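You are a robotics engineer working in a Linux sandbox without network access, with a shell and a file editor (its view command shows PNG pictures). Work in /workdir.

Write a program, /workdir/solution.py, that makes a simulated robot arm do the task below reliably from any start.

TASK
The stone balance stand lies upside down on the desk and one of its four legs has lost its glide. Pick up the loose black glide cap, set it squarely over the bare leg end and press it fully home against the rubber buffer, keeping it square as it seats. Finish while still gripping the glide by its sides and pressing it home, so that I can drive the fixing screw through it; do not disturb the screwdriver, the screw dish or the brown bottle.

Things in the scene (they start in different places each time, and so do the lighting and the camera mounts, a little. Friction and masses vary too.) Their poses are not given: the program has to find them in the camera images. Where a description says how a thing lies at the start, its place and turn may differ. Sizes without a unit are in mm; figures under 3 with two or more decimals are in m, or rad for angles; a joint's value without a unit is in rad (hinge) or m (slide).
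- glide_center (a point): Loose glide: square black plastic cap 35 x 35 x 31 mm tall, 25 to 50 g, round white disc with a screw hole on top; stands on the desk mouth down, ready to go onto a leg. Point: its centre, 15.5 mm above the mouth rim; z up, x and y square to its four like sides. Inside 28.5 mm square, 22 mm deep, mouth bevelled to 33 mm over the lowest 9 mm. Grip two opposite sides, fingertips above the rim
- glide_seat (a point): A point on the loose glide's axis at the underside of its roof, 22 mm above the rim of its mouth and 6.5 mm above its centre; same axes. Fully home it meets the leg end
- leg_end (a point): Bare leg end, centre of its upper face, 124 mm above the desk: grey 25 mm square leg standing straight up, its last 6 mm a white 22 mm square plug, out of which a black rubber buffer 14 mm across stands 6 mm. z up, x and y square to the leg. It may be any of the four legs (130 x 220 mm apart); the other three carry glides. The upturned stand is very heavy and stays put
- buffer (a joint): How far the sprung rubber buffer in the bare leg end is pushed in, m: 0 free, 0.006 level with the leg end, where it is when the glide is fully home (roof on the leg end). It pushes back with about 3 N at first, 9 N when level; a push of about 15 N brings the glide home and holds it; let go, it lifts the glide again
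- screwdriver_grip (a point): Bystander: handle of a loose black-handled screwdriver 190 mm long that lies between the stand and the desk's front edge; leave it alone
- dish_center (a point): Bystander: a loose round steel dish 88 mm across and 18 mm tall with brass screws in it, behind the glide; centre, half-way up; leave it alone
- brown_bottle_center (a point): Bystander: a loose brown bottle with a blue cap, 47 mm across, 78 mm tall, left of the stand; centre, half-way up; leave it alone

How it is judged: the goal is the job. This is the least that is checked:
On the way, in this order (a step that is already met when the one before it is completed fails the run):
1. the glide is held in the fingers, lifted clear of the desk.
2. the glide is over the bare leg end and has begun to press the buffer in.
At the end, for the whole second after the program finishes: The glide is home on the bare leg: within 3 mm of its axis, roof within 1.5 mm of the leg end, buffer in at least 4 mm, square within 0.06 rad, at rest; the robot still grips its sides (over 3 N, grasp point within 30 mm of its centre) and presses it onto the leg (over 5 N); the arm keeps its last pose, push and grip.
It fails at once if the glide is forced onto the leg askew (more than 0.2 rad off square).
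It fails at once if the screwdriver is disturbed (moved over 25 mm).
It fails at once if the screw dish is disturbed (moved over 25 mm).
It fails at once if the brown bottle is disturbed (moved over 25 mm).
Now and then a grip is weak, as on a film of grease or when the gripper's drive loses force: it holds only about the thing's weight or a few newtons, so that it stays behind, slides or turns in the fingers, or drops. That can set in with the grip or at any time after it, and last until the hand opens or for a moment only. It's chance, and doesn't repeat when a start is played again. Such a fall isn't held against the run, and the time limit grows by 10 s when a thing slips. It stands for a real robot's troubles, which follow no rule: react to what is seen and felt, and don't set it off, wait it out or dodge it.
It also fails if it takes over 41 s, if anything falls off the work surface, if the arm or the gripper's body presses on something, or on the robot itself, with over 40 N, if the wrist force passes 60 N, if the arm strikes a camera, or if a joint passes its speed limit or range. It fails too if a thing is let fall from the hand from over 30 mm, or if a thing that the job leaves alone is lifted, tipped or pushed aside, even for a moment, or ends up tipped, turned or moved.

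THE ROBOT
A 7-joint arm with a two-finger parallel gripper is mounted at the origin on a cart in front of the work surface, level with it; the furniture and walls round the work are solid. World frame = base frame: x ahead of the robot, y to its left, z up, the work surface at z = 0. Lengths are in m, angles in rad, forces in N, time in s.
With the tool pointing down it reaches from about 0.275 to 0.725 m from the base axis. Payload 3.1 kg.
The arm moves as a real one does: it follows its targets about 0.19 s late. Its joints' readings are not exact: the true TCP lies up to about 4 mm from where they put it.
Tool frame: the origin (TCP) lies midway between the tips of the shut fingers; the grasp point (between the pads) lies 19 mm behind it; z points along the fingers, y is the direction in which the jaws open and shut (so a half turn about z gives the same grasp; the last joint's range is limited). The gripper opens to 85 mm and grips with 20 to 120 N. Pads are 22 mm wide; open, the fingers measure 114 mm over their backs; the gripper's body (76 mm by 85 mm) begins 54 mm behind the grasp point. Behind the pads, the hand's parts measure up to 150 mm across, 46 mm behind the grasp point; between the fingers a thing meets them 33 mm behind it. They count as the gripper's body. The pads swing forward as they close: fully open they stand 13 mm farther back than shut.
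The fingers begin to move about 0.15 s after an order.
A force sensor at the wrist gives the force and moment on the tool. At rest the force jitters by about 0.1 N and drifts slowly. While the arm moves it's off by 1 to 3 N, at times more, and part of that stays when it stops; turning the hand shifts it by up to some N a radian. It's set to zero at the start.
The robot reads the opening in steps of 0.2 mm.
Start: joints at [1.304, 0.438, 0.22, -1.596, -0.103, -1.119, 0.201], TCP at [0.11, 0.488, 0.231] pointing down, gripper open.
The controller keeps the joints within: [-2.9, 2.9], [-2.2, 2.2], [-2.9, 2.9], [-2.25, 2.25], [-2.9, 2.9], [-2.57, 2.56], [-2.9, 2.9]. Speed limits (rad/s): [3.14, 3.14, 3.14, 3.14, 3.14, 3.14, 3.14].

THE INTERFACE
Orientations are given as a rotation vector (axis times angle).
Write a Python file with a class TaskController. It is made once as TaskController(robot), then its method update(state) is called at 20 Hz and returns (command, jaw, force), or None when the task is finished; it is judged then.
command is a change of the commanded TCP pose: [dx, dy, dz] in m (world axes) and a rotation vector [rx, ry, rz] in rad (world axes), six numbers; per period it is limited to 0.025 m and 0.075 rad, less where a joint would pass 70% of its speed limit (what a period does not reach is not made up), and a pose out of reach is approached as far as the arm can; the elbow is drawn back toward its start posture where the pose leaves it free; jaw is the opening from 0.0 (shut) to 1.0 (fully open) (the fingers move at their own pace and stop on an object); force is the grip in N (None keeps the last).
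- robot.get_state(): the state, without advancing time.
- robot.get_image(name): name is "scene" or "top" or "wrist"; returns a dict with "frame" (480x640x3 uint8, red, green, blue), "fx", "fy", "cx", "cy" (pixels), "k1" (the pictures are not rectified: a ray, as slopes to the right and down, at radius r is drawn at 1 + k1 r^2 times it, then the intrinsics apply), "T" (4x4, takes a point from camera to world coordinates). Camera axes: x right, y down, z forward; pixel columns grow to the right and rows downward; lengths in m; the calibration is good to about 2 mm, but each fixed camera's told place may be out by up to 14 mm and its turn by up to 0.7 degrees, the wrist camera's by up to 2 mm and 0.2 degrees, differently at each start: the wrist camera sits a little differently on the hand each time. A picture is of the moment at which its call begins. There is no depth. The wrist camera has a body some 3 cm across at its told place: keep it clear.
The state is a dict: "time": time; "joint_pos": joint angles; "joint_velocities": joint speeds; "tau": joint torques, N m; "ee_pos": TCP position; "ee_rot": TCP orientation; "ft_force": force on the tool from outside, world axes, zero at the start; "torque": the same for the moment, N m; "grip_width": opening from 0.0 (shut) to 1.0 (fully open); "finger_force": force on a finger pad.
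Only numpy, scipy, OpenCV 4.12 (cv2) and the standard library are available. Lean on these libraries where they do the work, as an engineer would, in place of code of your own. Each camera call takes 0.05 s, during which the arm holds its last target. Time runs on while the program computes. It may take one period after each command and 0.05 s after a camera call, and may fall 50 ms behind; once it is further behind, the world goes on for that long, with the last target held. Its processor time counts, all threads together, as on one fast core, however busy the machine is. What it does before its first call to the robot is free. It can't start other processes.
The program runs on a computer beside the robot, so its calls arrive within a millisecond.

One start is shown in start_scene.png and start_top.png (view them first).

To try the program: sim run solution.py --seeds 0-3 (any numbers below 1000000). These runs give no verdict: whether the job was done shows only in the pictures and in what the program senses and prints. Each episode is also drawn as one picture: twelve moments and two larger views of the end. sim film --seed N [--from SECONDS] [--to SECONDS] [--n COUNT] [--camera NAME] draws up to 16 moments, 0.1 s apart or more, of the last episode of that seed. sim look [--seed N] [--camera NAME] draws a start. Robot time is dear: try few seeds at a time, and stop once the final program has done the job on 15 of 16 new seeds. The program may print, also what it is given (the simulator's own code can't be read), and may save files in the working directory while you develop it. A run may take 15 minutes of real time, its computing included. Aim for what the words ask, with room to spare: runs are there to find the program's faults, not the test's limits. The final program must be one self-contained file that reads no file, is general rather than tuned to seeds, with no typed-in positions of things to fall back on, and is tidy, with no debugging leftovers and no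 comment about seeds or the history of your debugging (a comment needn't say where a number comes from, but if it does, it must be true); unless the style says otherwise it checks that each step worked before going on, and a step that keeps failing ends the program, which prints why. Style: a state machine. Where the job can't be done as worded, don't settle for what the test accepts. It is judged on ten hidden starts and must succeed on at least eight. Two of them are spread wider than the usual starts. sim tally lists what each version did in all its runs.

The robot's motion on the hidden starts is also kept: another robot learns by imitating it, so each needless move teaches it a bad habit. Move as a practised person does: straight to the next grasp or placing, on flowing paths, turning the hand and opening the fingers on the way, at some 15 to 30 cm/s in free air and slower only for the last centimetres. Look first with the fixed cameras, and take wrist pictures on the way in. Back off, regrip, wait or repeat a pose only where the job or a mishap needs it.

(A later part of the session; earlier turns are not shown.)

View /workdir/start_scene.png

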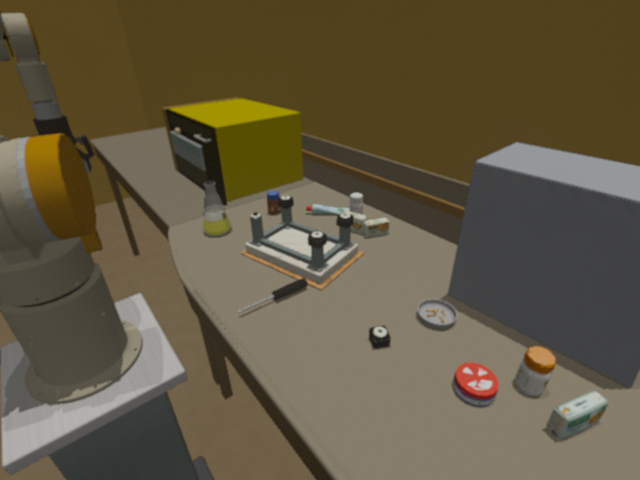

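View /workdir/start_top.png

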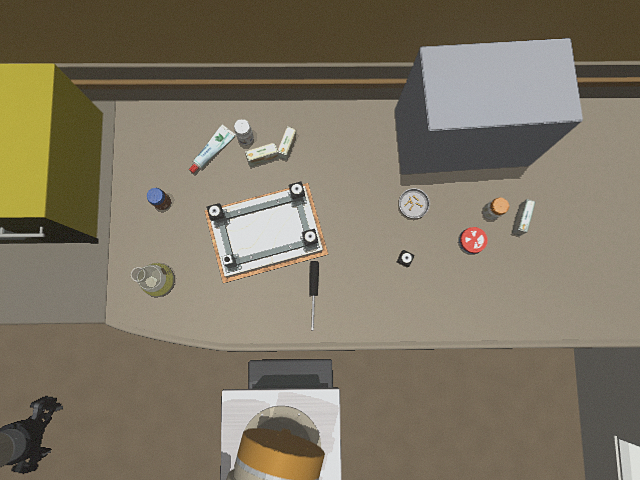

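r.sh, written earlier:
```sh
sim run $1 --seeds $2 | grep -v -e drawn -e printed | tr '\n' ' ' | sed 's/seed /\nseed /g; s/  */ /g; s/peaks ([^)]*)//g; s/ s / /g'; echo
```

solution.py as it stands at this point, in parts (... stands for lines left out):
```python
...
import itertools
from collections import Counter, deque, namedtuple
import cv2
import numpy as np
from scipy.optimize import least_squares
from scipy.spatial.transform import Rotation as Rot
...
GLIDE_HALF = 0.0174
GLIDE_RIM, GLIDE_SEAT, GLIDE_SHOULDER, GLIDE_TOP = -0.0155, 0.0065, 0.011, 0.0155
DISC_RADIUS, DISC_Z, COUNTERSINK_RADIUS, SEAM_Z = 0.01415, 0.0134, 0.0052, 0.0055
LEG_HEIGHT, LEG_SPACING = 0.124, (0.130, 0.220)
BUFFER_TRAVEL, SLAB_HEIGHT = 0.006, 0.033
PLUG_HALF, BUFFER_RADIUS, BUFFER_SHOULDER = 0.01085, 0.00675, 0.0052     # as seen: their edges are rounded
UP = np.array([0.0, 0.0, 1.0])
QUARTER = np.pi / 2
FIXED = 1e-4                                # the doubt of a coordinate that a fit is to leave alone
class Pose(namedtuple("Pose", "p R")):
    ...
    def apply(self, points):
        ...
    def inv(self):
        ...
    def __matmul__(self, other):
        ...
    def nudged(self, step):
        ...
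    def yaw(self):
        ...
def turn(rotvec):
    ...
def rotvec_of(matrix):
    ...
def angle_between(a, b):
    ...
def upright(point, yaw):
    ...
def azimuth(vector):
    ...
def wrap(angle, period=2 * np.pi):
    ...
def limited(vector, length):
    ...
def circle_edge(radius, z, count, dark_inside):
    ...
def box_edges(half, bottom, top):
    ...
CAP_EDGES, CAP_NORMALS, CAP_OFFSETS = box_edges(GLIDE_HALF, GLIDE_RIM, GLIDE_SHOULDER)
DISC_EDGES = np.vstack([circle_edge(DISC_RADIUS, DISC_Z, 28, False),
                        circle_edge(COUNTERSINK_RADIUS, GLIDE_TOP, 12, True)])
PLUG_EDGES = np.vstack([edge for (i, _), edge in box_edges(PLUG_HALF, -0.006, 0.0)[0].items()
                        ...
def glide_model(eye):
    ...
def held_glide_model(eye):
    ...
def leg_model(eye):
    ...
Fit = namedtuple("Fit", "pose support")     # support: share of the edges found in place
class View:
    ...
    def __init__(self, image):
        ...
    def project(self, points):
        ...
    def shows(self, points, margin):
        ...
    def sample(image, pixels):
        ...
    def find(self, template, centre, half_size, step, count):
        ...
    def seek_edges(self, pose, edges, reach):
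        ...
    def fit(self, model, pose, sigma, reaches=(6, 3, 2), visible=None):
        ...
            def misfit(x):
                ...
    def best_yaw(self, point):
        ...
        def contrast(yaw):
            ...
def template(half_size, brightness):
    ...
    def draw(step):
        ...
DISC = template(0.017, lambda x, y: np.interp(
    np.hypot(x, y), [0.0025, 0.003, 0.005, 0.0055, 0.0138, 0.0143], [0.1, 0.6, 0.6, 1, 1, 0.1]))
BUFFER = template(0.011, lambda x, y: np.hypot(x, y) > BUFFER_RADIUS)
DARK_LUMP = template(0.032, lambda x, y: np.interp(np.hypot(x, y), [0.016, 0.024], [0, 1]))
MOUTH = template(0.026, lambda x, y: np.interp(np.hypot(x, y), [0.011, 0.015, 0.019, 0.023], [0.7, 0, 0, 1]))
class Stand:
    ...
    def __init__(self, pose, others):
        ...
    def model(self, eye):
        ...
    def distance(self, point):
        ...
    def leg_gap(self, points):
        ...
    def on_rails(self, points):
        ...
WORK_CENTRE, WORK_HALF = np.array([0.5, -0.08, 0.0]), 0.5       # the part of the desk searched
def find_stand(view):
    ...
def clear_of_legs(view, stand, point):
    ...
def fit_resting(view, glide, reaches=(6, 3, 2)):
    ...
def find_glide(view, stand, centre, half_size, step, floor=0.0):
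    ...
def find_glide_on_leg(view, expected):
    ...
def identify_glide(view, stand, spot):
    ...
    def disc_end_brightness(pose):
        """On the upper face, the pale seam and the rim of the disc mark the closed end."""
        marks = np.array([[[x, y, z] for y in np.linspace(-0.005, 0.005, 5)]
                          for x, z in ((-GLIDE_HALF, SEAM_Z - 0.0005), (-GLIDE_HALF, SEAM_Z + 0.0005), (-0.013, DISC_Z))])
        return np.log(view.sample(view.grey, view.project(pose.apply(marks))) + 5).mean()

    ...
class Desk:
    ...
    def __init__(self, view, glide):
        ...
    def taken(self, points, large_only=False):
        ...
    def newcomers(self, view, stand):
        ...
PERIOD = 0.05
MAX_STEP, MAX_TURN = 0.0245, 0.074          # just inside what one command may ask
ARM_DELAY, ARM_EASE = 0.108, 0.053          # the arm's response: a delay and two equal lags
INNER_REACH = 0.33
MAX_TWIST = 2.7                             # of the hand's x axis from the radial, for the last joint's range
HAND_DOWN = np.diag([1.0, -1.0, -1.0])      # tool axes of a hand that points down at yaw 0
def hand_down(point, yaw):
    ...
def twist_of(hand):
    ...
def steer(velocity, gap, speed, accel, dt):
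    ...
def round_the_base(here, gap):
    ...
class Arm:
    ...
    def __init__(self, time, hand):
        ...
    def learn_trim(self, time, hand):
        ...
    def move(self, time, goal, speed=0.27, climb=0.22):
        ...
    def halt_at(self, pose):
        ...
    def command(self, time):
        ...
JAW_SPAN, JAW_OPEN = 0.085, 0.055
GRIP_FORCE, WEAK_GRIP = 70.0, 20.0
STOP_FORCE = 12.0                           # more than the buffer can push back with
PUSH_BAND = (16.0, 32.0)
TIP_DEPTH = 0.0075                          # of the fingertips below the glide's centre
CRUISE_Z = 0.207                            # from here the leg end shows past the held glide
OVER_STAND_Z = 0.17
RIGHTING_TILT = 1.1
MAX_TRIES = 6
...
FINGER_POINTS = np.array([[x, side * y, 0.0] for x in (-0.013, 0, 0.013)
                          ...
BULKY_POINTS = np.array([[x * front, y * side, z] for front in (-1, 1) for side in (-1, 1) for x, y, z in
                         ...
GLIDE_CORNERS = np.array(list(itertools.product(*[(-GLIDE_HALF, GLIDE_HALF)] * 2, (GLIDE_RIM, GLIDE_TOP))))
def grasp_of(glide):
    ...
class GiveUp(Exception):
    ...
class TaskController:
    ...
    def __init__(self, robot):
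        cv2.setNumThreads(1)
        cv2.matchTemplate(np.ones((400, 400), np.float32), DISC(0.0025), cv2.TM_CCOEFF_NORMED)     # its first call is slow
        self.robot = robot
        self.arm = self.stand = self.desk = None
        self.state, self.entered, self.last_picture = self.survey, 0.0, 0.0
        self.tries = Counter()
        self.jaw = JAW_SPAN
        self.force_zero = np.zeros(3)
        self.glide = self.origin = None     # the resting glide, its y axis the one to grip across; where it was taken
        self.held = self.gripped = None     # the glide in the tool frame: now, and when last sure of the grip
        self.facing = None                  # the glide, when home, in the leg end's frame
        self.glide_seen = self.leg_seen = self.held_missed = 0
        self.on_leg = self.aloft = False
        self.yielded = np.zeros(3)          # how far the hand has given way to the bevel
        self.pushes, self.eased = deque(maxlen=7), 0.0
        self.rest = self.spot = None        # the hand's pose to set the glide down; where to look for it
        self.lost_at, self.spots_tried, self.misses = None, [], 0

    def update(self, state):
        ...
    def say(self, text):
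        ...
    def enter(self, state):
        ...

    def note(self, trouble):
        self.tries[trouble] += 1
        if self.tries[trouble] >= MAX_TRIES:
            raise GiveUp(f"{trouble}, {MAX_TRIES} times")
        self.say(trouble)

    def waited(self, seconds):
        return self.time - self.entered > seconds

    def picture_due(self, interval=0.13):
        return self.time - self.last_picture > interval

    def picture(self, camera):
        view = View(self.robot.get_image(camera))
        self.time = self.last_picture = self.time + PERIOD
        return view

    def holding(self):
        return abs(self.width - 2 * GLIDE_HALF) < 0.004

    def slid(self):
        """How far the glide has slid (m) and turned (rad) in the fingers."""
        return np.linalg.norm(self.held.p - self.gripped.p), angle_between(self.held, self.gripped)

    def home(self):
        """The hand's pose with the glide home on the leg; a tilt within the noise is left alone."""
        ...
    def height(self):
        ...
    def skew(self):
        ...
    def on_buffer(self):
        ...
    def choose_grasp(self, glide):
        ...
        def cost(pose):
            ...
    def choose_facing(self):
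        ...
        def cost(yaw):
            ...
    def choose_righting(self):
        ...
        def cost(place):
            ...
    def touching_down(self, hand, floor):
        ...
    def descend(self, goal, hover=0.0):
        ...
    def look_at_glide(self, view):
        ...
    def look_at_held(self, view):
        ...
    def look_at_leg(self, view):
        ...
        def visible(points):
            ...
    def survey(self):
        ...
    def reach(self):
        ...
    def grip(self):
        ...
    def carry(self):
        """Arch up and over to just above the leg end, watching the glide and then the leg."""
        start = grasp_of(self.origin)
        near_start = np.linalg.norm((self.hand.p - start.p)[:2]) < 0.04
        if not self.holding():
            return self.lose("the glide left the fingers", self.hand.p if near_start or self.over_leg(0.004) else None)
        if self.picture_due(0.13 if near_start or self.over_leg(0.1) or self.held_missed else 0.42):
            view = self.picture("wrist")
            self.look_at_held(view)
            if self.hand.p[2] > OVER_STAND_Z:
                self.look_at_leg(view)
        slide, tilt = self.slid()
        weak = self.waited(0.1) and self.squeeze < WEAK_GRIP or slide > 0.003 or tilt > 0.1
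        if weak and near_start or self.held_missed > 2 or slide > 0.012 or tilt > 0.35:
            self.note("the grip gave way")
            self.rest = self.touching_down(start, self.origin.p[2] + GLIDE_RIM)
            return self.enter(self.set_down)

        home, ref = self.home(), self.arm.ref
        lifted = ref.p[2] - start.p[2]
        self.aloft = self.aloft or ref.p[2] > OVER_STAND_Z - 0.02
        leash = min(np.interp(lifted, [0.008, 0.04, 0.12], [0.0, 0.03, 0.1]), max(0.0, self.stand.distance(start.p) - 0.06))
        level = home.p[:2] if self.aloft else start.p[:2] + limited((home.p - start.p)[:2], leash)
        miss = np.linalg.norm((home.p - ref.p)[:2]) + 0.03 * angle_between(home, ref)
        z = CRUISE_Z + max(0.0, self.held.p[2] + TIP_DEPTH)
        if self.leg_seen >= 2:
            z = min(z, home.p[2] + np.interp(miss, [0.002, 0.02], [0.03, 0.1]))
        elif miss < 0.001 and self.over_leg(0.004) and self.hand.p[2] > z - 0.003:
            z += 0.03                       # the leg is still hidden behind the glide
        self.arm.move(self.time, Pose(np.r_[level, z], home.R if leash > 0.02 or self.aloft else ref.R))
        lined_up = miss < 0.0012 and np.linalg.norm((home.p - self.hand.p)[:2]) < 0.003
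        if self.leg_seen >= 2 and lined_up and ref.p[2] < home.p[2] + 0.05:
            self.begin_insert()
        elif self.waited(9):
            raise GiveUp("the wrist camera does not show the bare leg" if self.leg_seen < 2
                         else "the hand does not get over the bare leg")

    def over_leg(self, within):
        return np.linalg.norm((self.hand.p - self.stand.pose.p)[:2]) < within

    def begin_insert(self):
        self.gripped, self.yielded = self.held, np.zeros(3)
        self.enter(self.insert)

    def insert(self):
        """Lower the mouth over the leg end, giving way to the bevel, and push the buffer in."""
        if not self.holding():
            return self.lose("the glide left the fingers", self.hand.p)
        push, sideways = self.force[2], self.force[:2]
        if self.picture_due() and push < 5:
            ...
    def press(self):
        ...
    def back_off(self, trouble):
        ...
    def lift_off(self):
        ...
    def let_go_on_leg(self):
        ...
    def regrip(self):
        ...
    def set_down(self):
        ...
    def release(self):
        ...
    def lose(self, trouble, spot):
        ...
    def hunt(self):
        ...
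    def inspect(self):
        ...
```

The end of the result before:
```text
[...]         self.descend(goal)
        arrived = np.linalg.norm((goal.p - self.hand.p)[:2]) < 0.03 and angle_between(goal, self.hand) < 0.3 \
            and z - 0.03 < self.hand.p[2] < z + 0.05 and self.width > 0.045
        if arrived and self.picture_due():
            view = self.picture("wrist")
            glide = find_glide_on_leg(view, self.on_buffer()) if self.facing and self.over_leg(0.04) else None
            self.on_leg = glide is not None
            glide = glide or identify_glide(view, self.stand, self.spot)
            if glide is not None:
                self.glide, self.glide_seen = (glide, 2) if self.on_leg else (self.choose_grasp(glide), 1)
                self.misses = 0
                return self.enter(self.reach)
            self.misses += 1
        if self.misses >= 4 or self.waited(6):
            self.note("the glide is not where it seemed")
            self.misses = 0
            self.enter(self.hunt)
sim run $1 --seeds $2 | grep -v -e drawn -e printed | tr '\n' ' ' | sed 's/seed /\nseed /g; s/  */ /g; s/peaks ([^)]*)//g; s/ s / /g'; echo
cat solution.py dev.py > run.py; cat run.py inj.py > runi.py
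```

```bash
cd /workdir && python3 - <<'E'
s=open('solution.py').read()
def rep(a,b):
    global s
    assert s.count(a)==1,a
    s=s.replace(a,b)
helpers='''    def over_leg(self, within):
        return np.linalg.norm((self.hand.p - self.stand.pose.p)[:2]) < within

'''
rep(helpers,'')
rep('''    def slid(self):''',helpers+'''    def slid(self):''')
b='''    def begin_insert(self):
        self.gripped, self.yielded = self.held, np.zeros(3)
        self.enter(self.insert)

'''
rep(b,'')
rep('''    def waited(self, seconds):''',b+'''    def waited(self, seconds):''')
rep('''        cv2.matchTemplate(np.ones((400, 400), np.float32), DISC(0.0025), cv2.TM_CCOEFF_NORMED)     # its first call is slow
''','''        cv2.matchTemplate(np.ones((400, 400), np.float32), DISC(0.0025), cv2.TM_CCOEFF_NORMED)  # first call is slow
''')
rep('''        marks = np.array([[[x, y, z] for y in np.linspace(-0.005, 0.005, 5)]
                          for x, z in ((-GLIDE_HALF, SEAM_Z - 0.0005), (-GLIDE_HALF, SEAM_Z + 0.0005), (-0.013, DISC_Z))])
''','''        lines = (-GLIDE_HALF, SEAM_Z - 0.0005), (-GLIDE_HALF, SEAM_Z + 0.0005), (-0.013, DISC_Z)
        marks = np.array([[[x, y, z] for y in np.linspace(-0.005, 0.005, 5)] for x, z in lines])
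''')
rep('''        leash = min(np.interp(lifted, [0.008, 0.04, 0.12], [0.0, 0.03, 0.1]), max(0.0, self.stand.distance(start.p) - 0.06))
''','''        room = max(0.0, self.stand.distance(start.p) - 0.06)
        leash = min(room, np.interp(lifted, [0.008, 0.04, 0.12], [0.0, 0.03, 0.1]))     # level travel while low
''')
rep('''        self.arm = self.stand = self.desk = None
''','''        self.time = self.hand = self.force = self.width = self.squeeze = self.elbow_drift = None    # as last sensed
        self.arm = self.stand = self.desk = None
''')
open('solution.py','w').write(s)
E
awk 'length>120{print FILENAME": "FNR": "length}' solution.py; python3 -m py_compile solution.py; python3 -m pyflakes solution.py; sh r.sh solution.py 200-207
```

```text

seed 200: ran (12.67 s, 0.23 of it while the program computed) : {'wrist_N': 29.31, 'joint_speed': 0.24} 0.05 reach 5.42 grip 5.83 carry 8.73 insert 10.18 press 11.38 home: push 26.6 N, grip 79 N, 0.014 rad off square, +0.4 mm from the height seen 
seed 201: ran (10.96 s, 0.31 of it while the program computed) : {'wrist_N': 34.2, 'joint_speed': 0.35} 0.05 reach 4.81 grip 5.21 carry 7.36 insert 8.71 press 9.66 home: push 20.7 N, grip 72 N, 0.006 rad off square, -0.3 mm from the height seen 
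seed 202: ran (11.58 s, 0.08 of it while the program computed) : {'wrist_N': 30.96, 'joint_speed': 0.27} 0.05 reach 4.78 grip 5.18 carry 8.03 insert 9.38 press 10.28 home: push 26.2 N, grip 73 N, 0.010 rad off square, -0.1 mm from the height seen 
seed 203: ran (10.88 s, 0.13 of it while the program computed) : {'wrist_N': 34.1, 'joint_speed': 0.33} 0.05 reach 4.63 grip 5.03 carry 7.33 insert 8.68 press 9.58 home: push 23.9 N, grip 73 N, 0.010 rad off square, +0.6 mm from the height seen 
seed 204: ran (11.75 s) : {'wrist_N': 35.88, 'joint_speed': 0.28} 0.05 reach 4.60 grip 5.00 carry 7.75 insert 9.20 press 10.45 home: push 24.8 N, grip 73 N, 0.010 rad off square, -0.1 mm from the height seen 
seed 205: ran (13.1 s) : {'wrist_N': 38.79, 'joint_speed': 0.29} 0.05 reach 4.30 grip 4.70 carry 5.00 the grip gave way 5.00 set_down 6.20 release 6.55 reach 6.60 grip 7.00 carry 9.20 insert 10.65 press 11.80 home: push 24.6 N, grip 73 N, 0.011 rad off square, +0.5 mm from the height seen 
seed 206: ran (12.05 s) : {'wrist_N': 29.82, 'joint_speed': 0.28} 0.05 reach 4.80 grip 5.20 carry 8.05 insert 9.30 press 10.75 home: push 29.0 N, grip 73 N, 0.017 rad off square, +0.3 mm from the height seen 
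seed 207: ran (11.72 s, 0.12 of it while the program computed) : {'wrist_N': 25.25, 'joint_speed': 0.28} 0.05 reach 4.47 grip 4.88 carry 7.58 insert 8.97 press 10.43 home: push 23.8 N, grip 73 N, 0.007 rad off square, +0.5 mm from the height seen 8 run
```

```bash
cd /workdir && sh r.sh solution.py 208-215; ls -t pics | head -20; sim tally | tail -30
```

```text

seed 208: ran (11.68 s, 0.08 of it while the program computed) : {'wrist_N': 26.74, 'joint_speed': 0.27} 0.05 reach 4.63 grip 5.03 carry 8.18 insert 9.48 press 10.38 home: push 20.6 N, grip 72 N, 0.004 rad off square, -0.1 mm from the height seen 
seed 209: ran (11.13 s, 0.08 of it while the program computed) : {'wrist_N': 37.23, 'joint_speed': 0.34} 0.05 reach 5.23 grip 5.63 carry 7.58 insert 8.83 press 9.83 home: push 25.4 N, grip 74 N, 0.007 rad off square, +0.8 mm from the height seen 
seed 210: ran (11.92 s, 0.22 of it while the program computed) : {'wrist_N': 34.59, 'joint_speed': 0.35} 0.05 reach 4.92 grip 5.32 carry 8.22 insert 9.62 press 10.62 home: push 25.3 N, grip 73 N, 0.010 rad off square, -0.1 mm from the height seen 
seed 211: ran (11.77 s, 0.12 of it while the program computed) : {'wrist_N': 35.63, 'joint_speed': 0.39} 0.05 reach 5.07 grip 5.47 carry 8.12 insert 9.42 press 10.47 home: push 21.6 N, grip 73 N, 0.020 rad off square, +0.7 mm from the height seen 
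seed 212: ran (14.25 s) : {'wrist_N': 28.51, 'joint_speed': 0.27} 0.05 reach 5.20 grip 5.60 carry 8.95 insert 9.85 the grip gave way on the leg 9.85 regrip 10.45 grip 10.85 insert 11.70 press 12.95 home: push 23.8 N, grip 76 N, 0.004 rad off square, +1.3 mm from the height seen 
seed 213: ran (10.95 s) : {'wrist_N': 22.07, 'joint_speed': 0.26} 0.05 reach 4.95 grip 5.35 carry 7.15 insert 8.60 press 9.65 home: push 20.7 N, grip 72 N, 0.008 rad off square, +0.2 mm from the height seen 
seed 214: ran (12.27 s, 0.07 of it while the program computed) : {'wrist_N': 32.3, 'joint_speed': 0.37} 0.05 reach 5.12 grip 5.52 carry 8.68 insert 10.07 press 10.98 home: push 27.1 N, grip 74 N, 0.014 rad off square, -0.3 mm from the height seen 
seed 215: ran (12.32 s, 0.17 of it while the program computed) : {'wrist_N': 36.16, 'joint_speed': 0.33} 0.05 reach 4.97 grip 5.37 carry 8.32 insert 9.82 press 11.02 home: push 23.6 N, grip 73 N, 0.011 rad off square, -0.5 mm from the height seen 8 run 
film_153_215.png
film_153_214.png
film_153_213.png
film_153_212.png
film_153_211.png
film_153_210.png
film_153_209.png
film_153_208.png
film_145_207.png
film_145_206.png
film_145_205.png
film_145_204.png
film_145_203.png
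film_145_202.png
film_145_201.png
film_145_200.png
film_137_137.png
film_137_119.png
film_137_101.png
film_137_16.png
versions 1-8: 51 runs
version 9, run.py: 4 runs, on seeds 14,16,20,22; peak wrist force 47 N, highest fall 0 mm, largest shift of a thing to be left alone 0 mm
version 10, run.py: 4 runs, on seeds 14,16,20,22; peak wrist force 40 N, highest fall 0 mm, largest shift of a thing to be left alone 0 mm
version 11, runi.py: 3 runs, on seeds 3,7-8; peak wrist force 10 N, highest fall 0 mm, largest shift of a thing to be left alone 0 mm
version 12, runi.py: 3 runs, on seeds 3,7-8; peak wrist force 42 N, highest fall 124 mm, largest shift of a thing to be left alone 0 mm
version 13, runi.py: 3 runs, on seeds 3-4,8; peak wrist force 31 N, highest fall 124 mm, largest shift of a thing to be left alone 8 mm
version 14, runi.py: 6 runs, on seeds 2-3,5-6,9,11; peak wrist force 43 N, highest fall 124 mm, largest shift of a thing to be left alone 0 mm
version 15, runi.py: 3 runs, on seeds 5,9,11; peak wrist force 36 N, highest fall 112 mm, largest shift of a thing to be left alone 0 mm
version 16, sv.py: 40 runs, on seeds 100-139; peak wrist force 0 N, highest fall 0 mm, largest shift of a thing to be left alone 0 mm
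version 17, probe.py: 8 runs, on seeds 105,109,114-115,119,125,127,137; peak wrist force 0 N, highest fall 0 mm, largest shift of a thing to be left alone 0 mm
version 18, run.py: 8 runs, on seeds 101,109,119,125,129-130,136-137; peak wrist force 45 N, highest fall 0 mm, largest shift of a thing to be left alone 0 mm
version 19, run.py: 4 runs, on seeds 16,101,119,137; peak wrist force 41 N, highest fall 0 mm, largest shift of a thing to be left alone 0 mm
version 20, solution.py as it stands: 16 runs, on seeds 200-215; peak wrist force 39 N, highest fall 2 mm, largest shift of a thing to be left alone 0 mm
```

View /workdir/pics/film_153_212.png

View /workdir/pics/film_145_205.png

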